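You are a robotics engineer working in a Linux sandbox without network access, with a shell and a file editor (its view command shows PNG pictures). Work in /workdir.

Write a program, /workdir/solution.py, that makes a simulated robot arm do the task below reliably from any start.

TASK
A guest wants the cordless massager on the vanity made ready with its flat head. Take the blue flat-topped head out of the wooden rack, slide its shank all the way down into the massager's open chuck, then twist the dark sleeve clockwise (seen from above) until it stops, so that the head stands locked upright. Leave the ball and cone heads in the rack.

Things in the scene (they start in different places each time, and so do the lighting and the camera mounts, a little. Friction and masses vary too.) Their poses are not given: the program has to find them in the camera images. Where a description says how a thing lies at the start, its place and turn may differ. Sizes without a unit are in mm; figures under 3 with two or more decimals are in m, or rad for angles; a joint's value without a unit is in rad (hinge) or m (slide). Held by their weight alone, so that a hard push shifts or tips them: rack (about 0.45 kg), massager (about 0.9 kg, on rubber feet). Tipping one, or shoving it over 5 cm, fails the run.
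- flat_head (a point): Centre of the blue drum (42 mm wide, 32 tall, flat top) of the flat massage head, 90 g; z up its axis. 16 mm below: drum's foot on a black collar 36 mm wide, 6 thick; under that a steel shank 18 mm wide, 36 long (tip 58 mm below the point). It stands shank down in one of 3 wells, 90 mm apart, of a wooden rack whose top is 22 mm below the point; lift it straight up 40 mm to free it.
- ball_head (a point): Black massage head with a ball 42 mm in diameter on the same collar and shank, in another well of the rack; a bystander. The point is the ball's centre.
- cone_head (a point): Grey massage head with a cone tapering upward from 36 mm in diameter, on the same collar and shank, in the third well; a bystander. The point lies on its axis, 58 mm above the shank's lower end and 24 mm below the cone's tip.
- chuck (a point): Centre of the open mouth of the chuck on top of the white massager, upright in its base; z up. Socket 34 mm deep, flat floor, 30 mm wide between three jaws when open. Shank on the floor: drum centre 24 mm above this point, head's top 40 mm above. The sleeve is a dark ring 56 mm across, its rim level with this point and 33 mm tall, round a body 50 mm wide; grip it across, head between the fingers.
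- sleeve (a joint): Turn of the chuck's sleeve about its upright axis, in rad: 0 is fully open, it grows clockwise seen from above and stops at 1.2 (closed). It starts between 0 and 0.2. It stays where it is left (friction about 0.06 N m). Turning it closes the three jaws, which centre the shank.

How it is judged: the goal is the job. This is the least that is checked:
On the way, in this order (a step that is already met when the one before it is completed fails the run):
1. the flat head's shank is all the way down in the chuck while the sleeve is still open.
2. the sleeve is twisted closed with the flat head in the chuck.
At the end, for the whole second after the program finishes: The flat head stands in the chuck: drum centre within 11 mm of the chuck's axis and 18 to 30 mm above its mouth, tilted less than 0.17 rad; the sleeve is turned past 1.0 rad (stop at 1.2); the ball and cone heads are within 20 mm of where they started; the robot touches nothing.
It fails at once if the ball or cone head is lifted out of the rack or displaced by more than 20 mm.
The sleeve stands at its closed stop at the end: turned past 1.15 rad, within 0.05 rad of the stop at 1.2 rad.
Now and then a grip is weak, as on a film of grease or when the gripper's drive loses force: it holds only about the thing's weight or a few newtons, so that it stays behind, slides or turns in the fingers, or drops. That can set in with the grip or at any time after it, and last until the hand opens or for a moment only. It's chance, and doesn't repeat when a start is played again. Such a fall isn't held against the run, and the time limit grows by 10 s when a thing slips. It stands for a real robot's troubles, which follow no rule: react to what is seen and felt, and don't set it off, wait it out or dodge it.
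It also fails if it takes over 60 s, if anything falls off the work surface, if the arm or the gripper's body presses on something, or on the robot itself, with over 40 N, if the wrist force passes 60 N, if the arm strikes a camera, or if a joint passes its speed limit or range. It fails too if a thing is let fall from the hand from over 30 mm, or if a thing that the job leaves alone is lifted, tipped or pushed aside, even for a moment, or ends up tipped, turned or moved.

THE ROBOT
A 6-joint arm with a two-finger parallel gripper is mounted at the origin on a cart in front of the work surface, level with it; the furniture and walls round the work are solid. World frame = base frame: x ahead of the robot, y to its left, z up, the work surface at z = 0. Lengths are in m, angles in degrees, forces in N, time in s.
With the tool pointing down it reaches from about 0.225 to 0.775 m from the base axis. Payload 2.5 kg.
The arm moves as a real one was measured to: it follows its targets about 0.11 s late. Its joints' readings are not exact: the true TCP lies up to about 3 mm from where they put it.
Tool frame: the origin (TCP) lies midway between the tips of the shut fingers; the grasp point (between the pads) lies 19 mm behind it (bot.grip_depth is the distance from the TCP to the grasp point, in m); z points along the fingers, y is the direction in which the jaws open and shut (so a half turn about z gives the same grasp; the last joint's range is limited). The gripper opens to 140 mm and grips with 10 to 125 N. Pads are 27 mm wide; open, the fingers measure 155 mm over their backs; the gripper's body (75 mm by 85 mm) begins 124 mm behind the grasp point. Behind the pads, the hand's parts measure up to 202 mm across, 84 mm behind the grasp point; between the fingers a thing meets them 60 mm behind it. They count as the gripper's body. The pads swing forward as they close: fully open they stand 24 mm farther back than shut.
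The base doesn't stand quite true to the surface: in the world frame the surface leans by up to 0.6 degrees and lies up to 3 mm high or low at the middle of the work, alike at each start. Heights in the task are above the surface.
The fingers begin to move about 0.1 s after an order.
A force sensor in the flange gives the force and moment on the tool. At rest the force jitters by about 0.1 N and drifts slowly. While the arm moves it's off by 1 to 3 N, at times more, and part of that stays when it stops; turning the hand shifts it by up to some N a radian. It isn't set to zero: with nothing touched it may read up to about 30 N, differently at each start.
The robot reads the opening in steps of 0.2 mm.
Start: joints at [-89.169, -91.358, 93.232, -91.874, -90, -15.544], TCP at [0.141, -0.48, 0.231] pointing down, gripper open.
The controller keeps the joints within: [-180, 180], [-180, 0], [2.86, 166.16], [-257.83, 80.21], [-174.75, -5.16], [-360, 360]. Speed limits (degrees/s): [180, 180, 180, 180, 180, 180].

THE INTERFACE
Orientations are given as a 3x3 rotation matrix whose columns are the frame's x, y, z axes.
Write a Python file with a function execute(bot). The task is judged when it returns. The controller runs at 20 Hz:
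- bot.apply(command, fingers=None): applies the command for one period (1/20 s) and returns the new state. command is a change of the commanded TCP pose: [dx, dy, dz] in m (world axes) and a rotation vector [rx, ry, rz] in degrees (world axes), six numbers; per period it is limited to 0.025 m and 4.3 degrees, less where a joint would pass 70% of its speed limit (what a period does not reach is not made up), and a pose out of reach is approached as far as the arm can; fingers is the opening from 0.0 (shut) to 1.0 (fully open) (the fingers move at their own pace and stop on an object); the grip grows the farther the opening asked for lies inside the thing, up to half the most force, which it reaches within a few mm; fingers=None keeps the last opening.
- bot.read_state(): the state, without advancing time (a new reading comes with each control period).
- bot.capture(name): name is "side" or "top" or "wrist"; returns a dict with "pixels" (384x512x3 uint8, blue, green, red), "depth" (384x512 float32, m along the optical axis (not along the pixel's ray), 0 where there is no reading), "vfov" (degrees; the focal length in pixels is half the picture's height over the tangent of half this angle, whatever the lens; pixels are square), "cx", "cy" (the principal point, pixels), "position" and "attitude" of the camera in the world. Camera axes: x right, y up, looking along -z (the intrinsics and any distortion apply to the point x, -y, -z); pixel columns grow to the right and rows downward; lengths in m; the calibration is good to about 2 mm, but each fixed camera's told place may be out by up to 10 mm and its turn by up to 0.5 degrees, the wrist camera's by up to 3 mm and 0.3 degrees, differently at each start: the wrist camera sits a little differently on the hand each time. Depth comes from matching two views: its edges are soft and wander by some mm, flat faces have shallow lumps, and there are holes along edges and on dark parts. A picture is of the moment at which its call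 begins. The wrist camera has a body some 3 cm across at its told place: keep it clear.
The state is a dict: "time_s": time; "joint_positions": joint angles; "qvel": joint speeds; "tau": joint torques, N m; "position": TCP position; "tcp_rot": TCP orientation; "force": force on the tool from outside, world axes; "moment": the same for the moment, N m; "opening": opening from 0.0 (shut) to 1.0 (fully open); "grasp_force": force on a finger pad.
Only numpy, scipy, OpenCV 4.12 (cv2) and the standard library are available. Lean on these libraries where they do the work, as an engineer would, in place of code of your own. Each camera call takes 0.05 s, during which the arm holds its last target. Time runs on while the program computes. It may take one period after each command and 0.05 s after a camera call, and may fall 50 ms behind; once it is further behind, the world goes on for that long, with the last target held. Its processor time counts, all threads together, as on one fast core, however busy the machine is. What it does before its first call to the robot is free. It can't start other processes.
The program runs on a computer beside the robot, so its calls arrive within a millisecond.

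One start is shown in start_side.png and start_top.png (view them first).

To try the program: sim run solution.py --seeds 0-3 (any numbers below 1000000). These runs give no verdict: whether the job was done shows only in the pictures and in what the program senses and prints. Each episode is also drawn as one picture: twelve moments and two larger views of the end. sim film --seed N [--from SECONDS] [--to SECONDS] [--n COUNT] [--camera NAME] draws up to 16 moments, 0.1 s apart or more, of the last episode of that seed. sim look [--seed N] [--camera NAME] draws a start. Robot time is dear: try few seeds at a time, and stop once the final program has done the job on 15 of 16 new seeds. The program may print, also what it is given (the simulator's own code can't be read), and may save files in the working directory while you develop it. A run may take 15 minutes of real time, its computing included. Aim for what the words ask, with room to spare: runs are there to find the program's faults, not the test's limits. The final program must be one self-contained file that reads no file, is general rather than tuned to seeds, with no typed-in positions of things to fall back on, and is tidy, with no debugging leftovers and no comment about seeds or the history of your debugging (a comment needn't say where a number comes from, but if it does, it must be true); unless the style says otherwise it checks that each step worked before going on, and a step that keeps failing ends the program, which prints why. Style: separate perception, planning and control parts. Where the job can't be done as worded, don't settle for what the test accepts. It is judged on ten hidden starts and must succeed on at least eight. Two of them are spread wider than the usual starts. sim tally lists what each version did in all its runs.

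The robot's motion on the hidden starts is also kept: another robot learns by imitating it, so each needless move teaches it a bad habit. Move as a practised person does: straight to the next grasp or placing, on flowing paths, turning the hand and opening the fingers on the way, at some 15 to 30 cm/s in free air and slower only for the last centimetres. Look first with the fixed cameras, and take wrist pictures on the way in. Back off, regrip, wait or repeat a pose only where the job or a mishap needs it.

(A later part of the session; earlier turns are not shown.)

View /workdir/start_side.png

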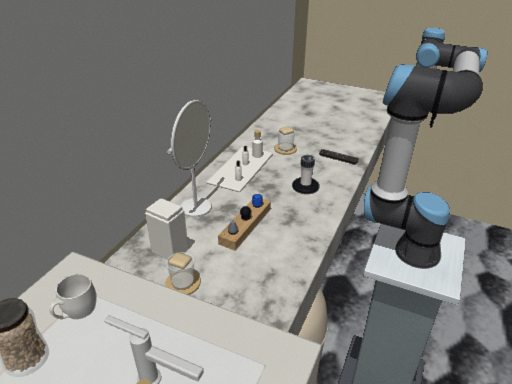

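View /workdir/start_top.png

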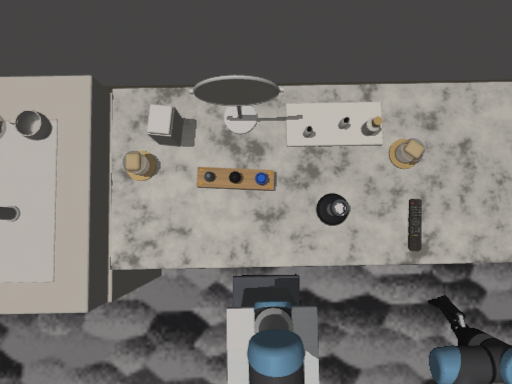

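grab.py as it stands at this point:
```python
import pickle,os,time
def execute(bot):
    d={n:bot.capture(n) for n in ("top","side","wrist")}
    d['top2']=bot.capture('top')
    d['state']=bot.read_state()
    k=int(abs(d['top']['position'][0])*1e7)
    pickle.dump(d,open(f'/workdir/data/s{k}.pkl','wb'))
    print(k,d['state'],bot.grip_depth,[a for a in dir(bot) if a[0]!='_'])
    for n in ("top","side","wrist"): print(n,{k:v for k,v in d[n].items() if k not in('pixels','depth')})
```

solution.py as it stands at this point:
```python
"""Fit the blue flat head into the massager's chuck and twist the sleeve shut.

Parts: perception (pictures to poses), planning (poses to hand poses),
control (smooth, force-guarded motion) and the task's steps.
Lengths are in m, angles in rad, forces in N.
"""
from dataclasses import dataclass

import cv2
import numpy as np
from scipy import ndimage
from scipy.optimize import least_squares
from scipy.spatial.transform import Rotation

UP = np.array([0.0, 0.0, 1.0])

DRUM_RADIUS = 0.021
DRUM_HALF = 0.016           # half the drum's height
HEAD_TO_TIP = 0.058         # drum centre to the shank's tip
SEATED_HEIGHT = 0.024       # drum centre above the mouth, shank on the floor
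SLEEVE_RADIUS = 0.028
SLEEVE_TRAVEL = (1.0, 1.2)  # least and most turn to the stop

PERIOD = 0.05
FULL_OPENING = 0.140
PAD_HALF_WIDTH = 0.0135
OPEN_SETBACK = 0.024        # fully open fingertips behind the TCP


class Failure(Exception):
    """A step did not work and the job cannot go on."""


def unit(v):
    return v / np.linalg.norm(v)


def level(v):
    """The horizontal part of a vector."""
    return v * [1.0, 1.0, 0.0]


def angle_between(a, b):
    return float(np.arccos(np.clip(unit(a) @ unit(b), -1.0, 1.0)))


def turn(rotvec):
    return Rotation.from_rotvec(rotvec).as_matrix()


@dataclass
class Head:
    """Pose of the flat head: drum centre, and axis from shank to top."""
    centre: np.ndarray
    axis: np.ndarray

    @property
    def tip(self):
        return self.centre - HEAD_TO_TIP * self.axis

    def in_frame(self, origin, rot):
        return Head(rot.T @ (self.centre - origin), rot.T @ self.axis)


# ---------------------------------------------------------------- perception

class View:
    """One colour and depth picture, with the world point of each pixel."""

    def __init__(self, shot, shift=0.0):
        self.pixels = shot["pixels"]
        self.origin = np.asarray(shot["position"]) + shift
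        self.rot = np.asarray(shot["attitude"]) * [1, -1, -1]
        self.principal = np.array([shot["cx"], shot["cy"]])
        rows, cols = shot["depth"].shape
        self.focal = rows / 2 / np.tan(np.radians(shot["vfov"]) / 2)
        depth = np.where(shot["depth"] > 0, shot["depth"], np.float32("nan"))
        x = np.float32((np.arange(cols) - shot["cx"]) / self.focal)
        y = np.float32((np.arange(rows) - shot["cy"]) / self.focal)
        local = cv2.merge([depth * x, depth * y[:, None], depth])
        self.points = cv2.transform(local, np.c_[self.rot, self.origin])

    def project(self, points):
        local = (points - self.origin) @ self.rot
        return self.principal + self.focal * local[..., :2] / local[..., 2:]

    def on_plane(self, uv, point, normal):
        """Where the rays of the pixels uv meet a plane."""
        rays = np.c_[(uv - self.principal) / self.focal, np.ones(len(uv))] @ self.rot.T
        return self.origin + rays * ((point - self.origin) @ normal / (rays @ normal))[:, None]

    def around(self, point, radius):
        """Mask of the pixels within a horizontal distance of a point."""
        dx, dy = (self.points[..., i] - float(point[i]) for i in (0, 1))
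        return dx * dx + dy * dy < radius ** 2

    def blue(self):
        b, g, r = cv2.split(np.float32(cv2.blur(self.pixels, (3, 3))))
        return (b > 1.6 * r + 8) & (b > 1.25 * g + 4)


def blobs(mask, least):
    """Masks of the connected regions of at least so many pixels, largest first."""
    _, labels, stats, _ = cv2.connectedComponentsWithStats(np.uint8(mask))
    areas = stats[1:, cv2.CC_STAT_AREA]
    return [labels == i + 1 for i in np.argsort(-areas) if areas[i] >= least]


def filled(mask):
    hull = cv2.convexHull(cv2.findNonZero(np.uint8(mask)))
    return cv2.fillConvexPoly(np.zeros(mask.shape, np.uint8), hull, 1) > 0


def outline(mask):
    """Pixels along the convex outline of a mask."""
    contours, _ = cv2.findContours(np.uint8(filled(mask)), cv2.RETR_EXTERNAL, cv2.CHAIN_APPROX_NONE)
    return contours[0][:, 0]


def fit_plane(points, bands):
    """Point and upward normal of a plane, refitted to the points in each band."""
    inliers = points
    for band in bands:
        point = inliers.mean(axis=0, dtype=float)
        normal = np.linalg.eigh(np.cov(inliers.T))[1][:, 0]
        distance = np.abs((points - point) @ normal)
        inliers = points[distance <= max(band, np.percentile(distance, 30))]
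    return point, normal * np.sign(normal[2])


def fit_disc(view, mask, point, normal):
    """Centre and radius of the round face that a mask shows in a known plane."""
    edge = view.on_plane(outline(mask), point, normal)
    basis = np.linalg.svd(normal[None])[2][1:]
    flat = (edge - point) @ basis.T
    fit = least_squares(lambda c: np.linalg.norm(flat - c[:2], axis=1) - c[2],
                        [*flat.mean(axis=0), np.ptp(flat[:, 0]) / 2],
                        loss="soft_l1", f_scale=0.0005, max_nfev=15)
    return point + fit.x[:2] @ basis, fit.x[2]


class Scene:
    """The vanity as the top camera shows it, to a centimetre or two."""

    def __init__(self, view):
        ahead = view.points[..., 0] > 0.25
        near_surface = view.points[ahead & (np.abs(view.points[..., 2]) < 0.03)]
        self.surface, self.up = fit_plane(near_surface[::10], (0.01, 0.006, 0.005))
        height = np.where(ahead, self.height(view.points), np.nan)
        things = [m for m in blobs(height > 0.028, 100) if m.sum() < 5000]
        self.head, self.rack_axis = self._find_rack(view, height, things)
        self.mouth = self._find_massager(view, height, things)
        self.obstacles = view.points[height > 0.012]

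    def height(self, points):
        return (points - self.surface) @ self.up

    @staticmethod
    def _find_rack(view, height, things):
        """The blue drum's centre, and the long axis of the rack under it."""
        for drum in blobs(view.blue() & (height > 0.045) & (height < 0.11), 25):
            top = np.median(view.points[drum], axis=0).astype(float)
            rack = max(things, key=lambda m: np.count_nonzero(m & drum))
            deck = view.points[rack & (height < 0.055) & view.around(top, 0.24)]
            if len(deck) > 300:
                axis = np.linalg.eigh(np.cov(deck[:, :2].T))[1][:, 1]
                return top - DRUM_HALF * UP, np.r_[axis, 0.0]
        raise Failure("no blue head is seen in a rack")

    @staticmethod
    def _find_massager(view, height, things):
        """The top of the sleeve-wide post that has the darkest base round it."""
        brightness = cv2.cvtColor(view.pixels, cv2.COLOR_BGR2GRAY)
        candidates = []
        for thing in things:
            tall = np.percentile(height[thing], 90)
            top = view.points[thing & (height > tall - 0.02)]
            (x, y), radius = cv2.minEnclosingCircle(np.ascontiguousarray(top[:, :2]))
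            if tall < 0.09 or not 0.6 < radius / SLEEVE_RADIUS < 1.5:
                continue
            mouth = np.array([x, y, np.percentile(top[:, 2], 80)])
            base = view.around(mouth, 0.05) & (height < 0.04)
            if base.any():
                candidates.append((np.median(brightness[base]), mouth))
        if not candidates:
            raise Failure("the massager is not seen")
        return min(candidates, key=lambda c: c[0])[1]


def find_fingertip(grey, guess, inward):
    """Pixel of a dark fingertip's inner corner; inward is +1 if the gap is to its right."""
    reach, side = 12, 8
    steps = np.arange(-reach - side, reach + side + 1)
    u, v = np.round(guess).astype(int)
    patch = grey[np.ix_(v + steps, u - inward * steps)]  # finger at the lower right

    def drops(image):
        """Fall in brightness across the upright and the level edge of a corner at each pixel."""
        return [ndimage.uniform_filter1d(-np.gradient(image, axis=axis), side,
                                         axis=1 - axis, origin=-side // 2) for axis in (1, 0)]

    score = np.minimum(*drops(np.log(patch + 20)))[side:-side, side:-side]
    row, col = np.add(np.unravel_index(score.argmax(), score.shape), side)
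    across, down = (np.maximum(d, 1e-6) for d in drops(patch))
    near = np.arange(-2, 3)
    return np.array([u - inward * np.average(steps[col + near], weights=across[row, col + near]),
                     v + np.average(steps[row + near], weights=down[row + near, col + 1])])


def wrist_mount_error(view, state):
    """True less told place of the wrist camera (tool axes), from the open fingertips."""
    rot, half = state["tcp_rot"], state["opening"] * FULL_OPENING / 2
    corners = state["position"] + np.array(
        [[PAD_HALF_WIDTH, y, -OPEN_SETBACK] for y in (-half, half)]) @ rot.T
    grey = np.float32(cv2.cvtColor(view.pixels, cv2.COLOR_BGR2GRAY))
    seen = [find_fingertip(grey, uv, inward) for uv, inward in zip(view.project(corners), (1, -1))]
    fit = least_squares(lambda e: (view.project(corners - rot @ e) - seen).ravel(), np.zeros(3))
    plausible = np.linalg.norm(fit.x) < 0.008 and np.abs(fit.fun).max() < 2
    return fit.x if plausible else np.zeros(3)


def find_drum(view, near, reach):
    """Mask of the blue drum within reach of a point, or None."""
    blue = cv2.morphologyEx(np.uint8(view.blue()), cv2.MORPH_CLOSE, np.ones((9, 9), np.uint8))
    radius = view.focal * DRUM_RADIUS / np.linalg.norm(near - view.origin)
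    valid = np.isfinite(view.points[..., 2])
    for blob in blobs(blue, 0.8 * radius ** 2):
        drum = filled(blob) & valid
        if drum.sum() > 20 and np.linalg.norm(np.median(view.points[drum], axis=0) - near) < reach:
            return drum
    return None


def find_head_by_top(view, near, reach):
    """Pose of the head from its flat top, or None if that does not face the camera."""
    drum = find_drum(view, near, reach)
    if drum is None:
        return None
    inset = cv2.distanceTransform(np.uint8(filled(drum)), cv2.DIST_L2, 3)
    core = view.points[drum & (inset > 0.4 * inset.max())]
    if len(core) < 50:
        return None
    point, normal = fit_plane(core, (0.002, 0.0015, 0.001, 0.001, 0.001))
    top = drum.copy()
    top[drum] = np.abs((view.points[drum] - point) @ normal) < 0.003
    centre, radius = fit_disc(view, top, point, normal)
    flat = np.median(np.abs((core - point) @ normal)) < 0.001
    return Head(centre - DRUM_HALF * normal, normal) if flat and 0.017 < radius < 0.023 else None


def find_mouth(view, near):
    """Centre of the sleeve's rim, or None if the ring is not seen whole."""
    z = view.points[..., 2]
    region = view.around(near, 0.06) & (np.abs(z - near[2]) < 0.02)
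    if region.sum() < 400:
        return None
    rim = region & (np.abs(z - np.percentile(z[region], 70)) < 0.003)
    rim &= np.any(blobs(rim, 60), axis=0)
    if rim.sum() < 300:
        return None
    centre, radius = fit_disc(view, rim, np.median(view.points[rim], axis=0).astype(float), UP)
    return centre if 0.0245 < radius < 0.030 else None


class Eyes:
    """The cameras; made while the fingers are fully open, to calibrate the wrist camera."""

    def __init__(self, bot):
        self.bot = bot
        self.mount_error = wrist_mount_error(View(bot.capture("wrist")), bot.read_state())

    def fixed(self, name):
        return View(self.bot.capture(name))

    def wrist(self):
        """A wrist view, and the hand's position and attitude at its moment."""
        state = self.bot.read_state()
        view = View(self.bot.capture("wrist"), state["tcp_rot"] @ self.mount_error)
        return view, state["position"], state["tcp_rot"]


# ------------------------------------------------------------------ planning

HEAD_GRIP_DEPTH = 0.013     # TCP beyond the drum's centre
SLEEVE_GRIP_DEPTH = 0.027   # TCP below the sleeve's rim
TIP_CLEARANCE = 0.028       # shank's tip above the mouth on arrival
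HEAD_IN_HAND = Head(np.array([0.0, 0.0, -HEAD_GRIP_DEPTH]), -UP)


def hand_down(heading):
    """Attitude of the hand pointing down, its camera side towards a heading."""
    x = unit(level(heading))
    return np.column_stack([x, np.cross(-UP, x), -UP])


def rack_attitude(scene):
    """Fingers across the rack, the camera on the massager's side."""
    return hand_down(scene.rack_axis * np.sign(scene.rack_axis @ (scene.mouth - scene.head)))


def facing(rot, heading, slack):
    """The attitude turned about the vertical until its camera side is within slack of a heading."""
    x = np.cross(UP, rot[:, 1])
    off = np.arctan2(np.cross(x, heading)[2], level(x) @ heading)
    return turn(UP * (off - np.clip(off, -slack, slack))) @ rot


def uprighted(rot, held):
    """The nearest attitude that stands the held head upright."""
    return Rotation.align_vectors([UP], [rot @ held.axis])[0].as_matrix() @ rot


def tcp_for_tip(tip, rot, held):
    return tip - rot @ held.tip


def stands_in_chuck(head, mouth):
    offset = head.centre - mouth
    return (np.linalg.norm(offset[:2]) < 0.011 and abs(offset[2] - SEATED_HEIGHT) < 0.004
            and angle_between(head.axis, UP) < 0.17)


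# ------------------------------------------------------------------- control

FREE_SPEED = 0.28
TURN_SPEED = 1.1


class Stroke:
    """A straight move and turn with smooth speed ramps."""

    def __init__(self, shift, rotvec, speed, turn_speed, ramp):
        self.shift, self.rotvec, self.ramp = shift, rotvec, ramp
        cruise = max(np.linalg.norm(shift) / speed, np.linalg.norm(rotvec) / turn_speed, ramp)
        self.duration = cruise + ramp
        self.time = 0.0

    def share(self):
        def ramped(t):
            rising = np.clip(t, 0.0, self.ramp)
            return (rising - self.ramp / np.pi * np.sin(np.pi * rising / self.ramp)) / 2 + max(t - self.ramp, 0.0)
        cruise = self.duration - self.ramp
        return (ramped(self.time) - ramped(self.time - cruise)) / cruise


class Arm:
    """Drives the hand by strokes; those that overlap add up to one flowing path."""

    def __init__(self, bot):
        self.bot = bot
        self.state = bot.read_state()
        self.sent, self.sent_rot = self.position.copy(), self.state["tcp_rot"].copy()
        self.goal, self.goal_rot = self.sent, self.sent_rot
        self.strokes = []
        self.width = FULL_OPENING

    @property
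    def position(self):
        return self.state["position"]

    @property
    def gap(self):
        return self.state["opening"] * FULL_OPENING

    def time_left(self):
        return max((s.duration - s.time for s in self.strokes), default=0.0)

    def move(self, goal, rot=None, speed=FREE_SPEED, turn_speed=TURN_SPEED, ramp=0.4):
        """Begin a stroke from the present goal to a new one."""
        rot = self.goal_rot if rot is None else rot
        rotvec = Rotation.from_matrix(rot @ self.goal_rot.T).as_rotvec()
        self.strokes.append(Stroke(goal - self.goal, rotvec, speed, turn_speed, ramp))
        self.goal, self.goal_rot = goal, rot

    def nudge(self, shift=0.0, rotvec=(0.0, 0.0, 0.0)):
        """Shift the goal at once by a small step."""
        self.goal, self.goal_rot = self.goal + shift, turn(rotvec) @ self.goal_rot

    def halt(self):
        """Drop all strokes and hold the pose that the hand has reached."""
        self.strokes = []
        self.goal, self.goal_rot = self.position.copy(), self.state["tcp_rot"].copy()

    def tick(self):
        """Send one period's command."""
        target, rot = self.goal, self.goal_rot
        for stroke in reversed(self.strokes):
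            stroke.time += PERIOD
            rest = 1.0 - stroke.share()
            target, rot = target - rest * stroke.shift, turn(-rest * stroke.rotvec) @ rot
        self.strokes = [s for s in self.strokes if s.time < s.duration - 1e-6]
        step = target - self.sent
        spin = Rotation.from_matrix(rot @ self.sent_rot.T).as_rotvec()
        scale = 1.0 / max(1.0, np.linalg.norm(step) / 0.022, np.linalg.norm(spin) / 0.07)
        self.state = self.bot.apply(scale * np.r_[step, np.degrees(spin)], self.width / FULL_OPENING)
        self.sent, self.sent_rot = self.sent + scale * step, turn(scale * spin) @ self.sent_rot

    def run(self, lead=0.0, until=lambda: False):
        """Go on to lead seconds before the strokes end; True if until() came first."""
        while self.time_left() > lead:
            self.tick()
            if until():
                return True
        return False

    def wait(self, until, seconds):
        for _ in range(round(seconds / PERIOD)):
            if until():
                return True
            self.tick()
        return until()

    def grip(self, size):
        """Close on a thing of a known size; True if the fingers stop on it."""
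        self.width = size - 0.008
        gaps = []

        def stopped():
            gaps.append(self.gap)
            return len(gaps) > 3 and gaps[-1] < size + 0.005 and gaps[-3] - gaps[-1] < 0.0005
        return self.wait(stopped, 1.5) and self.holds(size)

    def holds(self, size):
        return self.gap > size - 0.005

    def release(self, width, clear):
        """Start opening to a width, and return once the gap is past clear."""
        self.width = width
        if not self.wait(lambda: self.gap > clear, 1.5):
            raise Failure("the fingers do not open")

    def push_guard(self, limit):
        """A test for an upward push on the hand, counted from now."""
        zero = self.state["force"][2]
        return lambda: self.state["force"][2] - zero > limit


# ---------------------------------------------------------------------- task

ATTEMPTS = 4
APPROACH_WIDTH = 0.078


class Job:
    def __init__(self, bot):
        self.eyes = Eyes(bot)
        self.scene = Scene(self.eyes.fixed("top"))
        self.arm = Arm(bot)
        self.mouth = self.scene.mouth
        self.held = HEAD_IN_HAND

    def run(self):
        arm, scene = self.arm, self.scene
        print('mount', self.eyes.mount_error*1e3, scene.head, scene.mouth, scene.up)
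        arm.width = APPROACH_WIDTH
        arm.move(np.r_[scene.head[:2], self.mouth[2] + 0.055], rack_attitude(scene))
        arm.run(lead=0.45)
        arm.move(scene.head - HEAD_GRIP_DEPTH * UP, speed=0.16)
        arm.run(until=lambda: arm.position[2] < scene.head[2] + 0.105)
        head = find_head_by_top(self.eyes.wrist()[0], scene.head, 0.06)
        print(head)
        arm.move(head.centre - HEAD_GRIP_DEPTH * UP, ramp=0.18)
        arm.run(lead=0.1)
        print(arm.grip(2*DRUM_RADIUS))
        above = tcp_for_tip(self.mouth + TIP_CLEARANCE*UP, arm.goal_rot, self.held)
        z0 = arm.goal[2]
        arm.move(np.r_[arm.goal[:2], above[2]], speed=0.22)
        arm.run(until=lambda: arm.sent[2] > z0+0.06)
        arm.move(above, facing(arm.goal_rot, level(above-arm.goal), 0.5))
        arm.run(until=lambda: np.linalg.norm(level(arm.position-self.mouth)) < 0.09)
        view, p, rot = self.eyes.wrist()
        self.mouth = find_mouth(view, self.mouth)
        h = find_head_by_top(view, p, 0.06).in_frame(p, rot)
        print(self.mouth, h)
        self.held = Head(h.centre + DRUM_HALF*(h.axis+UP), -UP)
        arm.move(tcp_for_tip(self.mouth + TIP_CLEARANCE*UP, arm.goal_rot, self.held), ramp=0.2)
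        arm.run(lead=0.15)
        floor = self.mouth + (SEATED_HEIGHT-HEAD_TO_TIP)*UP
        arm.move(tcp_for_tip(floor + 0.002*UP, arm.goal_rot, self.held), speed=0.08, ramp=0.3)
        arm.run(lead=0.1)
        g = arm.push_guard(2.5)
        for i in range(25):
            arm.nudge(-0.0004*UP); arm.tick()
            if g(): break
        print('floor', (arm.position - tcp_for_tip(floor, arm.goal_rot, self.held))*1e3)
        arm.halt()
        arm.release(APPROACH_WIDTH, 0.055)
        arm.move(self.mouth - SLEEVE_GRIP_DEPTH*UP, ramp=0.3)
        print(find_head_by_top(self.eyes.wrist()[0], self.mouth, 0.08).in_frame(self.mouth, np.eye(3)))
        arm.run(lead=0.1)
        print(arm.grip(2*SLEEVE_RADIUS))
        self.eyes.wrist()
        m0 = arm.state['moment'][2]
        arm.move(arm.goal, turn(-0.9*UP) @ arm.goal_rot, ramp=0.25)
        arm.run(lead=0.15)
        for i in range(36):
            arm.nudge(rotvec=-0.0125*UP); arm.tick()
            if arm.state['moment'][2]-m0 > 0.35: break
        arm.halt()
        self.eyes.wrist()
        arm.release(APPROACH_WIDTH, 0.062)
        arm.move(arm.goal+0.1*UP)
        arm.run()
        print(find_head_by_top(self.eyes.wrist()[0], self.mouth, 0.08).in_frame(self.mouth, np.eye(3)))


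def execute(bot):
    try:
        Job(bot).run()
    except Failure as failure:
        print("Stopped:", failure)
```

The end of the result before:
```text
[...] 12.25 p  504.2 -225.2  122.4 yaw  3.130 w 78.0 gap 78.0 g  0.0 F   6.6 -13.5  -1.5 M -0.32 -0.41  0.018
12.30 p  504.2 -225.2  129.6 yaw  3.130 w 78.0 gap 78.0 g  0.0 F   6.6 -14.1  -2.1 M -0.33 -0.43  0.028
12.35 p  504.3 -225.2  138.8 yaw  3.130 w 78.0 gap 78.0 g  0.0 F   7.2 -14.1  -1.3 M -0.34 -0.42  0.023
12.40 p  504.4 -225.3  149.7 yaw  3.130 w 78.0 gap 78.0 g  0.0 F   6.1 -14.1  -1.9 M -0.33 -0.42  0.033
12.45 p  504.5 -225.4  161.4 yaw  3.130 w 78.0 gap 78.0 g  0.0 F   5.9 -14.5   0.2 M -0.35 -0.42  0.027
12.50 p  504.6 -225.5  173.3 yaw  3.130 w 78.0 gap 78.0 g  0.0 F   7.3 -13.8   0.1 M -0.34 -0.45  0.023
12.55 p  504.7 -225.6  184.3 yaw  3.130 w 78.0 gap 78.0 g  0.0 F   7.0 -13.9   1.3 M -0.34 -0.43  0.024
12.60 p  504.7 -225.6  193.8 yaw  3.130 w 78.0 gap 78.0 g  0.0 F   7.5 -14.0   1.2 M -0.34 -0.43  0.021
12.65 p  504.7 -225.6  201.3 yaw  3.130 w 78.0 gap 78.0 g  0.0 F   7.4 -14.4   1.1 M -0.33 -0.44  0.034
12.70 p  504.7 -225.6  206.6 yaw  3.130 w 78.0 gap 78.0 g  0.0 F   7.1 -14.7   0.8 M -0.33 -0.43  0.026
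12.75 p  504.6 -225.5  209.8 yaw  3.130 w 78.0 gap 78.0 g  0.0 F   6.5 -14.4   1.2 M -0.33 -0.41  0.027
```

```bash
cd /workdir; cp solution.py v1.py; cat > edit.py <<'E'
s=open('v1.py').read()
def rep(a,b,new):
    global s
    i=s.index(a);j=s.index(b,i) if b else len(s);s=s[:i]+new+s[j:]
s=s.replace("from scipy.spatial.transform","from scipy.spatial import cKDTree\nfrom scipy.spatial.transform")
s=s.replace("HEAD_TO_TIP = 0.058 ","SHANK_RADIUS = 0.009\nHEAD_TO_TIP = 0.058 ")
s=s.replace("def turn(rotvec):",'''def normals_of(axis):
    """Two unit vectors square to an axis and to each other, as rows."""
    return np.linalg.svd(axis[None])[2][1:]


def turn(rotvec):''')
s=s.replace("    def in_frame(self",'''    def coordinates(self, points):
        """Distances of points along the axis from the centre, and from the axis."""
        offset = points - self.centre
        along = offset @ self.axis
        return along, np.linalg.norm(offset - along[:, None] * self.axis, axis=1)

    def in_frame(self''')
rep("def fit_disc","def find_fingertip",'''class Scene:
    """The vanity as the top camera shows it, to a centimetre or two."""

    def __init__(self, view):
        ahead = view.points[..., 0] > NEAREST_WORK
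        near_surface = view.points[ahead & (np.abs(view.points[..., 2]) < 0.03)]
        surface, normal = fit_plane(near_surface[::10], (0.01, 0.006, 0.005))
        height = np.where(ahead, (view.points - surface) @ normal, np.nan)
        top = spot_drum(view, height > 0.045)
        if top is None:
            raise Failure("the blue head is not seen")
        self.head = Head(top - DRUM_HALF * UP, UP)
        self.mouth = self._find_massager(view, height)
        self.obstacles = view.points[(height > 0.05) & ~view.around(top, 0.04)][::3]

    @staticmethod
    def _find_massager(view, height):
        """The top of the sleeve-wide post that has the darkest base round it."""
        brightness = cv2.cvtColor(view.pixels, cv2.COLOR_BGR2GRAY)
        candidates = []
        for thing in blobs(height > 0.07, 80):
            tall = np.percentile(height[thing], 90)
            top = view.points[thing & (height > tall - 0.02)]
            (x, y), radius = cv2.minEnclosingCircle(np.ascontiguousarray(top[:, :2]))
            if tall < 0.10 or not 0.6 < radius / SLEEVE_RADIUS < 1.5:
                continue
            mouth = np.array([x, y, np.percentile(top[:, 2], 80)])
            base = view.around(mouth, 0.05) & (height < 0.04)
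            if base.any():
                candidates.append((np.median(brightness[base]), mouth))
        if not candidates:
            raise Failure("the massager is not seen")
        return min(candidates, key=lambda c: c[0])[1]


def spot_drum(view, where=True):
    """A rough point on the blue drum, anywhere over the vanity, or None."""
    x, z = view.points[..., 0], view.points[..., 2]
    blue = view.blue() & where & (x > NEAREST_WORK) & (z > -0.02) & (z < 0.25)
    for blob in blobs(cv2.dilate(np.uint8(blue), np.ones((3, 3), np.uint8)), 40):
        centre = np.median(view.points[blob & blue], axis=0).astype(float)
        if np.count_nonzero(blob & blue) > 0.5 * view.size_of(DRUM_RADIUS, centre) ** 2:
            return centre
    return None


''')
s=s.replace("    def on_plane(self",'''    def size_of(self, length, point):
        """Pixels that a length spans at a point."""
        return self.focal * length / np.linalg.norm(point - self.origin)

    def on_plane(self''')
s=s.replace("\nclass View:","\nNEAREST_WORK = 0.25         # nearer than this, the cameras see the robot itself\n\n\nclass View:")
rep("def find_drum","class Eyes",'''def drum_mask(view, near):
    """Silhouette of the blue drum close to a point, or None."""
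    blue = cv2.morphologyEx(np.uint8(view.blue()), cv2.MORPH_CLOSE, np.ones((9, 9), np.uint8))
    valid = np.isfinite(view.points[..., 2])
    for blob in blobs(blue, view.size_of(DRUM_RADIUS, near) ** 2):
        points = view.points[blob & valid]
        if len(points) > 100 and np.linalg.norm(np.median(points, axis=0) - near) < 0.07:
            return filled(blob)
    return None


def fit_drum(view, mask, axes):
    """Fit the drum to its depth and silhouette, starting from each axis; None if it fits badly."""
    points = view.points[cv2.erode(np.uint8(mask), np.ones((7, 7), np.uint8)) > 0]
    points = points[np.isfinite(points[:, 2])].astype(float)
    if len(points) < 50:
        return None
    points = points[::len(points) // 150 + 1]
    middle = np.median(points, axis=0)
    start = middle + DRUM_HALF * unit(middle - view.origin)
    angles = np.linspace(0, 2 * np.pi, 48, endpoint=False)
    circle = np.c_[np.cos(angles), np.sin(angles)]
    extent = (outline(mask) @ circle.T).max(axis=0)

    def misfit(head):
        along, radial = head.coordinates(points)
        off_surface = np.maximum(np.abs(along) - DRUM_HALF, radial - DRUM_RADIUS)
        ring = head.centre + DRUM_RADIUS * circle @ normals_of(head.axis)
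        edges = view.project(np.r_[ring + DRUM_HALF * head.axis, ring - DRUM_HALF * head.axis])
        off_outline = ((edges @ circle.T).max(axis=0) - extent) / view.size_of(1.0, start)
        return np.r_[off_surface, off_outline - np.clip(off_outline.mean(), -0.001, 0.001)]

    def solve(axis):
        normals = normals_of(axis)

        def pose(x):
            return Head(start + DRUM_RADIUS * x[:3], unit(axis + x[3:] @ normals))
        fit = least_squares(lambda x: 1000 * misfit(pose(x)), np.zeros(5),
                            loss="soft_l1", f_scale=0.5, ftol=1e-3, max_nfev=20)
        return np.abs(fit.fun).mean() / 1000, pose(fit.x)

    error, head = min(map(solve, axes), key=lambda result: result[0])
    return head if error < 0.0012 else None


def track_head(view, expected):
    """Pose of the head close to an expected one, or None."""
    mask = drum_mask(view, expected.centre)
    return None if mask is None else fit_drum(view, mask, [expected.axis])


def find_head(view, near):
    """Pose of the head close to a point, however it stands or lies, or None."""
    mask = drum_mask(view, near)
    axes = [UP] + [np.array([np.cos(a), np.sin(a), 0.0]) for a in np.arange(4) * np.pi / 4]
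    drum = None if mask is None else fit_drum(view, mask, axes)
    if drum is None:
        return None
    points = view.points[view.around(drum.centre, 0.07)]

    def shank_evidence(head):
        along, radial = head.coordinates(points)
        seen = np.count_nonzero((along < -0.025) & (along > -HEAD_TO_TIP) & (radial < SHANK_RADIUS + 0.002))
        return seen + 40 * head.axis[2]  # a shank under the drum is hidden
    return max(drum, Head(drum.centre, -drum.axis), key=shank_evidence)


def find_mouth(view, near):
    """Centre of the sleeve's rim, or None if the ring is not seen whole."""
    z = view.points[..., 2]
    region = view.around(near, 0.055) & (np.abs(z - near[2]) < 0.018)
    if region.sum() < 400:
        return None
    pieces = blobs(region & (np.abs(z - np.percentile(z[region], 70)) < 0.003), 100)
    if not pieces:
        return None
    rim = np.any(pieces, axis=0)
    height = float(np.median(z[rim]))
    edge = view.on_plane(outline(rim), height * UP, UP)[:, :2]
    fit = least_squares(lambda c: np.linalg.norm(edge - c[:2], axis=1) - c[2],
                        [*edge.mean(axis=0), SLEEVE_RADIUS], loss="soft_l1", f_scale=0.0005, max_nfev=15)
    whole = abs(fit.x[2] - SLEEVE_RADIUS) < 0.0035 and np.abs(fit.fun).mean() < 0.001
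    return np.r_[fit.x[:2], height] if whole else None


def surroundings(view, head, below):
    """Points of the surface and of other things round the head, up to a height."""
    points = view.points[view.around(head.centre, 0.15) & (view.points[..., 2] < below)][::5]
    along, radial = head.coordinates(points)
    margin = 0.008
    return points[(radial > DRUM_RADIUS + margin) | (along > DRUM_HALF + margin) | (along < -HEAD_TO_TIP - margin)]


''')
rep("HEAD_GRIP_DEPTH =","def tcp_for_tip",'''SLEEVE_GRIP_DEPTH = 0.027   # TCP below the sleeve's rim
TIP_CLEARANCE = 0.028       # shank's tip above the mouth on arrival
HOVER = 0.06                # empty hand's travel height above the mouth
APPROACH_WIDTH = 0.078
MOST_LEAN = np.radians(52)
WRIST_LENGTH = 0.344        # TCP to the centre of the wrist
WRIST_REACH = (0.32, 0.78)  # distances of the wrist from the base axis that suit the arm

# The hand at its approach width as spheres in the tool frame: x, y, z, radius.
HAND = np.array(
    [[x, y, z, 0.008] for x in (-0.007, 0.007) for y in (-0.045, 0.045) for z in (-0.01, -0.025, -0.045)]
    + [[0.0, y, z, 0.025] for y in (-0.065, 0.065) for z in (-0.085, -0.12)]
    + [[0.0, 0.0, z, 0.055] for z in (-0.15, -0.21, -0.27)]
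    + [[0.077, -0.015, -0.224, 0.03], [0.0, 0.0, -WRIST_LENGTH, 0.08]])


def hand_down(heading):
    """Attitude of the hand pointing down, its camera side towards a heading."""
    x = unit(level(heading))
    return np.column_stack([x, np.cross(-UP, x), -UP])


def aligned(rot, axis, direction):
    """The attitude nearest to rot that points a tool-frame axis in a direction."""
    return Rotation.align_vectors([direction], [rot @ axis])[0].as_matrix() @ rot


def spun(rot, axis):
    """The attitude turned about an axis in steps, all the way round."""
    return turn(np.outer(np.radians(np.arange(0, 360, 15)), axis)) @ rot


def best_pose(poses, preferred, obstacles):
    """Of the (TCP, attitude) pairs, the one with room for the hand that turns and leans it least."""
    tcps, rots = map(np.array, zip(*poses))
    lean = np.arccos(np.clip(-rots[:, 2, 2], -1, 1))
    reach = np.linalg.norm((tcps - WRIST_LENGTH * rots[:, :, 2])[:, :2], axis=1)
    usable = (lean < 0.1) | (lean < MOST_LEAN) & (reach > WRIST_REACH[0]) & (reach < WRIST_REACH[1])
    if not usable.any():
        raise Failure("the hand cannot take a pose that suits the way the head lies")
    tcps, rots, lean = tcps[usable], rots[usable], lean[usable]
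    swept = np.concatenate([HAND - [0, 0, back, 0] for back in (0.0, 0.05, 0.10)])
    centres = tcps[:, None] + swept[:, :3] @ rots.transpose(0, 2, 1)
    tree = cKDTree(obstacles, balanced_tree=False)
    room = (tree.query(centres, distance_upper_bound=0.11)[0] - swept[:, 3]).min(axis=1)
    turning = Rotation.from_matrix(rots @ preferred.T).magnitude()
    return tcps, rots, 0.3 * turning + lean ** 2 + 40 * np.maximum(0.02 - room, 0), room


def choose(poses, preferred, obstacles, extra_cost=lambda rots: 0.0):
    pass


def grasp_tcp(head, rot):
    """Fingertips level with the drum's foot; less deep in a slanted grip."""
    depth = DRUM_HALF if angle_between(-rot[:, 2], head.axis) < 0.2 else 0.008
    return head.centre + depth * rot[:, 2]


def plan_grasp(head, preferred, obstacles):
    """Attitude with the pads on the drum's sides. For a lying head the hand
    leans one way now and the other way when the head is upright."""
    standing = angle_between(head.axis, UP) < 0.2
    slants = [0.0] if standing else np.radians(np.arange(-50, 51, 10))
    square = spun(aligned(preferred, -UP, head.axis), head.axis)
    rots = np.concatenate([square @ turn([0.0, slant, 0.0]) for slant in slants])
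    return best_attitude(np.array([grasp_tcp(head, rot) for rot in rots]), rots, head.axis, preferred, obstacles)


def plan_insertion(mouth, held, present, obstacles):
    """Attitude that stands the held head upright in the chuck."""
    rots = spun(aligned(present, held.axis, UP), UP)
    tcps = mouth + SEATED_HEIGHT * UP - rots @ held.centre
    return best_attitude(tcps, rots, UP, present, away_from(obstacles, mouth, 0.06))


def away_from(points, centre, radius):
    return points[np.linalg.norm(level(points - centre), axis=1) > radius]


def viewpoint(point, rot, height):
    """TCP that puts the wrist camera over a point, the fingers out of the way."""
    return level(point - 0.07 * rot[:, 0]) + height * UP


def steadied(head, axis):
    """The head with an expected axis in place of a measured one that differs only by noise."""
    return Head(head.centre, axis) if angle_between(head.axis, axis) < 0.06 else head


''')
rep("def best_pose","def grasp_tcp",'''def best_attitude(tcps, rots, head_axis, preferred, obstacles):
    """Of the poses that leave room for the hand, the attitude that turns, leans and slants it least."""
    lean, slant = (np.arccos(np.clip(-rots[:, :, 2] @ axis, -1, 1)) for axis in (UP, head_axis))
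    reach = np.linalg.norm(level(tcps - WRIST_LENGTH * rots[:, :, 2]), axis=1)
    usable = (lean < 0.1) | ((lean < MOST_LEAN) & (reach > WRIST_REACH[0]) & (reach < WRIST_REACH[1]))
    swept = np.concatenate([HAND - [0, 0, back, 0] for back in (0.0, 0.05, 0.10)])
    centres = tcps[usable, None] + swept[:, :3] @ rots[usable].transpose(0, 2, 1)
    distances, _ = cKDTree(obstacles, balanced_tree=False).query(centres, distance_upper_bound=0.11)
    room = np.full(len(rots), -1.0)
    room[usable] = (distances - swept[:, 3]).min(axis=1)
    if room.max() <= 0:
        raise Failure("no reachable pose leaves room for the hand")
    turning = Rotation.from_matrix(rots @ preferred.T).magnitude()
    cost = 0.3 * turning + lean ** 2 + slant ** 2 + 40 * np.maximum(0.02 - room, 0)
    return rots[np.argmin(np.where(room > 0, cost, np.inf))]


''')
rep("    def halt(self)","    def tick",'''    def stop(self):
        """Drop all strokes and hold the last command."""
        self.strokes = []
        self.goal, self.goal_rot = self.sent, self.sent_rot

    def stop_pressing(self):
        """Drop all strokes and take back the command's lead over the hand."""
        self.stop()
        self.goal = self.position.copy()

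''')
rep("    def grip(self","    def holds",'''    def grip(self, size):
        """Close on a thing of a known size, gently at the end; True if the fingers stop on it."""
        self.width = size + 0.004
        self.wait(lambda: self.gap < size + 0.03, 1.0)
        for self.width in size + np.array([0.004, 0.002, 0.0, -0.002, -0.008]):
            self.tick()
        self.wait(lambda: self.state["grasp_force"] > 40 or not self.holds(size), 0.3)
        return self.holds(size)

''')
rep("    def push_guard",None,'''    def load(self):
        """Force and moment in tool axes, in which the sensor's offset stays put."""
        return np.array([self.state["force"], self.state["moment"]]) @ self.state["tcp_rot"]

    def felt(self, zero):
        """Force and moment in world axes, counted from an earlier load()."""
        return (self.load() - zero) @ self.state["tcp_rot"].T

    def touch_down(self, zero, distance):
        """Creep down until something carries the hand, at most by a distance."""
        for _ in range(round(distance / (CREEP_SPEED * PERIOD))):
            self.nudge(-CREEP_SPEED * PERIOD * UP)
            self.tick()
            if self.felt(zero)[0, 2] > TOUCH_FORCE:
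                break
        self.stop_pressing()

    def twist(self, zero, brisk, most):
        """Turn clockwise, briskly for a first angle, until a stop is felt or the most is turned.

        The hand yields sideways, and presses down a little so that the feet of the thing hold.
        Returns whether the stop was felt, and the angle turned.
        """
        start, start_rot = self.goal, self.goal_rot
        if brisk > 0:
            self.move(start, turn(-brisk * UP) @ start_rot, ramp=0.25)
        leeway = np.array([0.004, 0.004, 0.001])
        for _ in range(round((most / CREEP_TURN_SPEED + 1.0) / PERIOD)):
            force, moment = self.felt(zero)
            turned = -Rotation.from_matrix(self.state["tcp_rot"] @ start_rot.T).as_rotvec()[2]
            if moment[2] > STOP_MOMENT or turned > most:
                break
            give = COMPLIANCE * (force - TWIST_PRESS * UP)
            self.goal = np.clip(self.goal + give, start - leeway, start + leeway)
            if self.time_left() < 0.15:
                self.nudge(rotvec=-CREEP_TURN_SPEED * PERIOD * UP)
            self.tick()
        self.stop()
        return moment[2] > STOP_MOMENT, turned


# ---------------------------------------------------------------------- task

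ATTEMPTS = 4
DRUM_WIDTH = 2 * DRUM_RADIUS
SLEEVE_WIDTH = 2 * SLEEVE_RADIUS
EASED_WIDTH = DRUM_WIDTH - 0.0015  # the head slides in this grip before a push gets hard


class Mishap(Exception):
    """A step did not work, but may on another try."""


class Job:
    def __init__(self, bot):
        self.eyes = Eyes(bot)
        self.scene = Scene(self.eyes.fixed("top"))
        self.arm = Arm(bot)
        self.mouth = self.scene.mouth
        self.upright = plan_grasp(self.scene.head, hand_down(self.mouth - self.scene.head.centre),
                                  self.scene.obstacles)
        self.held = None  # the head's pose in the tool frame

    @property
    def hover(self):
        return self.mouth[2] + HOVER

    def run(self):
        self.fit_head()
        self.lock_sleeve()
        self.withdraw()

    def fit_head(self):
        """Get the head into the chuck, from the rack or from where a mishap leaves it."""
        head, rot = self.scene.head, self.upright
        for _ in range(ATTEMPTS):
            try:
                self.pick(head, rot)
                self.lift()
                self.carry()
                self.insert()
                return
            except Mishap as mishap:
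                print("Mishap:", mishap)
            head, obstacles = self.search()
            if stands_in_chuck(head, self.mouth):
                return
            rot = plan_grasp(head, self.upright, obstacles)
        raise Failure(f"the head is not in the chuck after {ATTEMPTS} tries")

    def pick(self, head, rot):
        """Come in along the fingers, correct the aim by a picture on the way, and grip the drum."""
        arm, inward = self.arm, rot[:, 2]
        grasp = grasp_tcp(head, rot)
        arm.width = APPROACH_WIDTH
        if np.linalg.norm(np.cross(grasp - arm.goal, inward)) > 0.015:
            entry = grasp - 0.10 * inward
            arm.move(level(entry) + max(self.hover, entry[2]) * UP, rot)
            arm.run(lead=0.4)
            if angle_between(inward, -UP) > 0.1:
                arm.move(entry)
                arm.run(lead=0.1)
        arm.move(grasp, rot, speed=0.16)
        arm.run(until=lambda: np.linalg.norm(arm.position - grasp) < 0.125)
        seen = track_head(self.eyes.wrist()[0], head)
        if seen is None or angle_between(seen.axis, head.axis) > 0.3:
            raise Mishap("the head is not where it was seen")
        head = steadied(seen, head.axis)
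        arm.move(grasp_tcp(head, rot), ramp=0.18)
        zero = arm.load()
        if arm.run(lead=0.1, until=lambda: arm.felt(zero)[0, 2] > BUMP_FORCE):
            arm.stop_pressing()
            arm.tick()
            raise Mishap("the fingers met something on the way to the head")
        if not arm.grip(DRUM_WIDTH):
            raise Mishap("the fingers missed the head")
        self.held = head.in_frame(arm.goal, rot)

    def dropped(self):
        return not self.arm.holds(DRUM_WIDTH)

    def look_at_held(self):
        """Measure the head's pose in the hand afresh; returns the view."""
        view, position, rot = self.eyes.wrist()
        seen = track_head(view, Head(position + rot @ self.held.centre, rot @ self.held.axis))
        if seen is None or self.dropped():
            raise Mishap("the head slipped out of the fingers")
        self.held = steadied(seen.in_frame(position, rot), self.held.axis)
        return view

    def lift(self):
        """Draw the head straight up; if it is seen to slide, set it down again."""
        arm, start, gripped = self.arm, self.arm.goal, self.held
        top = self.mouth[2] + TIP_CLEARANCE - gripped.tip @ gripped.axis
        arm.move(level(start) + top * UP, speed=0.22)
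        arm.run(until=lambda: arm.position[2] > start[2] + 0.008)
        self.look_at_held()
        if np.linalg.norm(self.held.centre - gripped.centre) > 0.004:
            arm.stop_pressing()
            arm.tick()
            raise Mishap("the head slides in the fingers")
        overlap = np.linalg.norm(level(self.mouth - start)) - 0.07
        arm.run(until=lambda: self.dropped() or arm.sent[2] > max(start[2] + 0.06, top - overlap))

    def aim_tip(self, height, rot=None, **pace):
        """Send the shank's tip, upright, to a height above the mouth."""
        rot = aligned(self.arm.goal_rot if rot is None else rot, self.held.axis, UP)
        self.arm.move(tcp_for_tip(self.mouth + height * UP, rot, self.held), rot, **pace)

    def carry(self):
        """Bring the head over the chuck, measuring both in one picture on the way."""
        arm = self.arm
        if self.dropped():
            raise Mishap("the head slipped out of the fingers")
        self.aim_tip(TIP_CLEARANCE, plan_insertion(self.mouth, self.held, arm.goal_rot, self.scene.obstacles))
        arm.run(until=lambda: self.dropped() or np.linalg.norm(level(arm.position - self.mouth)) < 0.09)
        view = self.look_at_held()
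        if not self.mouth_measured:
            self.measure_mouth(view)
        if not self.mouth_measured:
            self.go_measure_mouth(arm.goal_rot, arm.goal[2])
        self.aim_tip(TIP_CLEARANCE, ramp=0.2)
        arm.run(lead=0.15, until=self.dropped)

    def measure_mouth(self, view):
        mouth = find_mouth(view, self.mouth)
        if mouth is not None:
            self.mouth, self.mouth_measured = mouth, True
        return mouth is not None

    def go_measure_mouth(self, rot, height):
        """Put the camera straight over the chuck to measure it."""
        self.arm.move(viewpoint(self.mouth, rot, height), rot)
        self.arm.run()
        if not any(self.measure_mouth(self.eyes.wrist()[0]) for _ in range(ATTEMPTS)) and not self.mouth_measured:
            raise Failure("the wrist camera cannot make out the chuck")

    def insert(self):
        """Slide the shank down to the socket's floor, let go, and see that the head stands."""
        arm = self.arm
        near_floor = SEATED_HEIGHT - HEAD_TO_TIP + 0.0025
        self.aim_tip(near_floor, speed=0.08, ramp=0.3)

        def tip_height():
            return (arm.position + arm.goal_rot @ self.held.tip - self.mouth)[2]
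        arm.run(until=lambda: self.dropped() or tip_height() < TIP_CLEARANCE - 0.004)
        self.look_at_held()
        self.aim_tip(near_floor, ramp=0.1)
        zero = arm.load()

        def bumped():
            if tip_height() < 0:
                arm.width = EASED_WIDTH
            return arm.felt(zero)[0, 2] > BUMP_FORCE
        if arm.run(lead=0.1, until=bumped):
            arm.stop_pressing()
        else:
            arm.touch_down(zero, 0.007)
        arm.release(APPROACH_WIDTH, DRUM_WIDTH + 0.005)
        if not self.sees_head_seated():
            raise Mishap("the head does not stand on the socket's floor")

    def sees_head_seated(self):
        for _ in range(3):
            head = track_head(self.eyes.wrist()[0], Head(self.mouth + SEATED_HEIGHT * UP, UP))
            if head is not None and stands_in_chuck(head, self.mouth):
                return True
        return False

    def search(self):
        """Let go, and find the head at rest; returns it and the obstacles round it."""
        arm = self.arm
        arm.stop()
        arm.release(APPROACH_WIDTH, APPROACH_WIDTH - 0.005)
        head, view = self.watch_head(arm.position)
        if head is not None and angle_between(head.axis, UP) < 0.15:
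            return steadied(head, UP), self.scene.obstacles
        arm.move(level(arm.goal) + max(self.hover, arm.goal[2]) * UP)
        arm.run(lead=0.2)
        for _ in range(ATTEMPTS):
            spot = self.spot_head()
            if spot is None or not self.mouth_measured or np.linalg.norm(level(spot - self.mouth)) < 0.15:
                self.go_measure_mouth(self.upright, self.hover + 0.02)
                spot = self.spot_head()
            if spot is None:
                continue
            arm.move(viewpoint(spot, self.upright, max(self.hover, spot[2] + 0.04)), self.upright)
            arm.run()
            head, view = self.watch_head(spot)
            if head is not None:
                near = surroundings(view, head, self.mouth[2] + 0.02)
                return steadied(head, UP), np.r_[near, away_from(self.scene.obstacles, head.centre, 0.10)]
        raise Failure("the head is lost, or does not come to rest")

    def spot_head(self):
        spot = spot_drum(self.eyes.wrist()[0])
        for name in ("top", "side"):
            if spot is None:
                spot = spot_drum(self.eyes.fixed(name))
        return spot

    def watch_head(self, near):
        """The head's pose once two pictures agree, or None; and the last view."""
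        before = None
        for _ in range(16):
            view = self.eyes.wrist()[0]
            head = find_head(view, near)
            if head is None:
                break
            if before is not None and np.linalg.norm(head.centre - before.centre) < 0.001:
                return head, view
            before, near = head, head.centre
            self.arm.wait(lambda: False, 0.15)
        return None, view

    def lock_sleeve(self):
        """Grip the sleeve round the head and twist it to its stop, regripping if it slips."""
        arm = self.arm
        rot = aligned(arm.goal_rot, -UP, UP)
        if angle_between(arm.goal_rot[:, 2], -UP) > 0.1 or np.linalg.norm(level(arm.goal - self.mouth)) > 0.015:
            rot = self.upright
            arm.move(level(arm.goal) + self.hover * UP)
            arm.run(lead=0.3)
            arm.move(self.mouth + HOVER * UP, rot)
            arm.run(lead=0.2)
        zero = arm.load()
        arm.move(self.mouth - SLEEVE_GRIP_DEPTH * UP, rot, speed=0.16, ramp=0.25)
        least, most = SLEEVE_TRAVEL
        total = 0.0
        for _ in range(ATTEMPTS):
            arm.run(lead=0.1)
            if not arm.grip(SLEEVE_WIDTH):
                raise Failure("the fingers find no sleeve")
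            stopped, turned = arm.twist(zero, least - 0.08 - total, most + 0.1)
            total += turned
            arm.release(APPROACH_WIDTH, SLEEVE_WIDTH + 0.005)
            if stopped and total > least - 0.05:
                return
            print("Mishap: the sleeve", "sticks short of its stop" if stopped else "slipped in the fingers")
            arm.move(arm.goal, rot)
        raise Failure(f"the sleeve is not at its stop after {ATTEMPTS} tries")

    def withdraw(self):
        arm = self.arm
        arm.move(level(arm.goal) + (self.hover + 0.01) * UP)
        arm.run()
        if not self.sees_head_seated():
            raise Failure("the sleeve is closed, but the head is not seen upright in the chuck")


def execute(bot):
    try:
        Job(bot).run()
        print("Done: the flat head stands locked in the chuck.")
    except Failure as failure:
        print("Stopped:", failure)
''')
s=s.replace("        self.mouth = self.scene.mouth\n","        self.mouth = self.scene.mouth\n        self.mouth_measured = False  # by the wrist camera\n")
s=s.replace("TURN_SPEED = 1.1\n",'''TURN_SPEED = 1.1
CREEP_SPEED = 0.008
CREEP_TURN_SPEED = 0.25
TOUCH_FORCE = 3.5
BUMP_FORCE = 8.0
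TWIST_PRESS = 12.0
STOP_MOMENT = 0.2           # N m
COMPLIANCE = 8e-6           # m per period for each N
''',1)
open('solution.py','w').write(s)
E
python3 edit.py
cat >> wrap.txt <<'E'
import time as _t
def _tr(n):
    f=globals()[n]
    def g(*a,**k):
        t=_t.process_time();r=f(*a,**k);print('  ',n,r if n[:4]!='plan' else (r[:,0],r[:,2]),'%dms'%((_t.process_time()-t)*1e3));return r
    globals()[n]=g
for _n in ('find_head','plan_grasp'):_tr(_n)
_sic=stands_in_chuck
def stands_in_chuck(h,m):
    print('   seat',((h.centre-m)*1e3).round(1),round(angle_between(h.axis,UP),3));return _sic(h,m)
_lah=Job.look_at_held
def _l(s):
    v=_lah(s);print('   held',(s.held.centre*1e3).round(1),s.held.axis.round(2),end='');return v
Job.look_at_held=_l
_tw=Arm.twist
def _w(s,z,*a):
    n=len(s.bot.log);r=_tw(s,z,*a);M=np.array([(np.array([q['force'],q['moment']])@q['tcp_rot']-z).ravel() for q,_,_ in s.bot.log[n-1:]])
    print('   twist',r[0],round(r[1],3),'Mz med %.3f max-before %.3f last'%(-np.median(M[:,5]),(-M[:max(1,len(M)-2),5]).max()),-M[-2:,5],'Fxy max %.1f'%np.hypot(M[:,0],M[:,1]).max());return r
Arm.twist=_w
E
cat > o.py <<'E'
import pickle,time
from solution import *
np.set_printoptions(precision=4,suppress=True)
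log,pics=pickle.load(open('data/r4771326.pkl','rb'))
e=wrist_mount_error(View(pics[0]),pics[0]['state'])
for p in pics[2:]:
    v=View(p,p['state']['tcp_rot']@e);s=spot_drum(v);t=time.time();h=track_head(v,Head(s,UP));t1=time.time();print(h,t1-t,find_head(v,s),time.time()-t1)
for k in [4771326,4719319,4618397,4766015,4749222,4507192]:
    d=pickle.load(open(f'data/s{k}.pkl','rb'));t=time.time();s=Scene(View(d['top']));pr=hand_down(s.mouth-s.head.centre);r=plan_grasp(s.head,pr,s.obstacles)
    print(wrist_mount_error(View(d['wrist']),d['state'])*1e3,s.head.centre,s.mouth,pr[:,0],r[:,0],spot_drum(View(d['side'])),time.time()-t)
E
python3 o.py
```

```text
Head(centre=array([0.5597, 0.1381, 0.0636]), axis=array([ 0.0019, -0.0263,  0.9997])) 0.008029460906982422 Head(centre=array([0.5597, 0.1381, 0.0636]), axis=array([ 0.0019, -0.0263,  0.9997])) 0.03110504150390625
Head(centre=array([ 0.5193, -0.1369,  0.2211]), axis=array([ 0.0023, -0.0156,  0.9999])) 0.011475801467895508 Head(centre=array([ 0.5193, -0.1369,  0.2211]), axis=array([ 0.0023, -0.0156,  0.9999])) 0.03711104393005371
Head(centre=array([ 0.5049, -0.2231,  0.1635]), axis=array([ 0.0091, -0.0089,  0.9999])) 0.008257389068603516 Head(centre=array([ 0.5049, -0.2231,  0.1635]), axis=array([ 0.0091, -0.0089,  0.9999])) 0.03813982009887695
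Head(centre=array([ 0.5049, -0.2228,  0.1634]), axis=array([-0.0184,  0.0023,  0.9998])) 0.01019906997680664 Head(centre=array([ 0.5049, -0.2228,  0.1634]), axis=array([-0.0184,  0.0023,  0.9998])) 0.035370588302612305
Head(centre=array([ 0.5051, -0.225 ,  0.1633]), axis=array([0.0056, 0.0007, 1.    ])) 0.009165048599243164 Head(centre=array([ 0.5051, -0.225 ,  0.1633]), axis=array([0.0056, 0.0007, 1.    ])) 0.03388690948486328
Head(centre=array([ 0.5046, -0.2258,  0.1633]), axis=array([-0.0186, -0.0005,  0.9998])) 0.006915569305419922 Head(centre=array([ 0.5046, -0.2258,  0.1633]), axis=array([-0.0186, -0.0005,  0.9998])) 0.031564950942993164
[ 1.4292 -0.6326  1.9219] [0.5636 0.1377 0.0647] [ 0.5041 -0.2262  0.1353] [-0.1612 -0.9869  0.    ] [-0.1612 -0.9869  0.    ] [0.5486 0.1553 0.0564] 0.05009603500366211
[0.8367 2.2649 1.5064] [0.6208 0.162  0.0569] [ 0.5523 -0.2753  0.1272] [-0.1549 -0.9879  0.    ] [-0.1549 -0.9879  0.    ] [0.6199 0.1544 0.0687] 0.03762388229370117
[ 1.7088 -0.5074  1.0411] [0.6117 0.2105 0.0696] [ 0.5693 -0.1417  0.1368] [-0.1196 -0.9928  0.    ] [-0.1196 -0.9928  0.    ] [0.6135 0.2286 0.063 ] 0.03788447380065918
[-0.4054  0.0667  2.2494] [0.5577 0.2924 0.0674] [ 0.5276 -0.1698  0.1371] [-0.0651 -0.9979  0.    ] [-0.0651 -0.9979  0.    ] [0.5518 0.3139 0.0836] 0.03976893424987793
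[-0.9627  0.1046 -1.0706] [0.5026 0.0913 0.0541] [ 0.5159 -0.1002  0.1246] [ 0.0688 -0.9976  0.    ] [ 0.0688 -0.9976  0.    ] [0.5101 0.0996 0.0638] 0.04076886177062988
[-2.3977 -0.6191  0.1596] [0.5123 0.2934 0.0574] [ 0.5328 -0.2194  0.128 ] [ 0.0399 -0.9992  0.    ] [ 0.0399 -0.9992  0.    ] [0.5077 0.3076 0.0736] 0.041459083557128906
```

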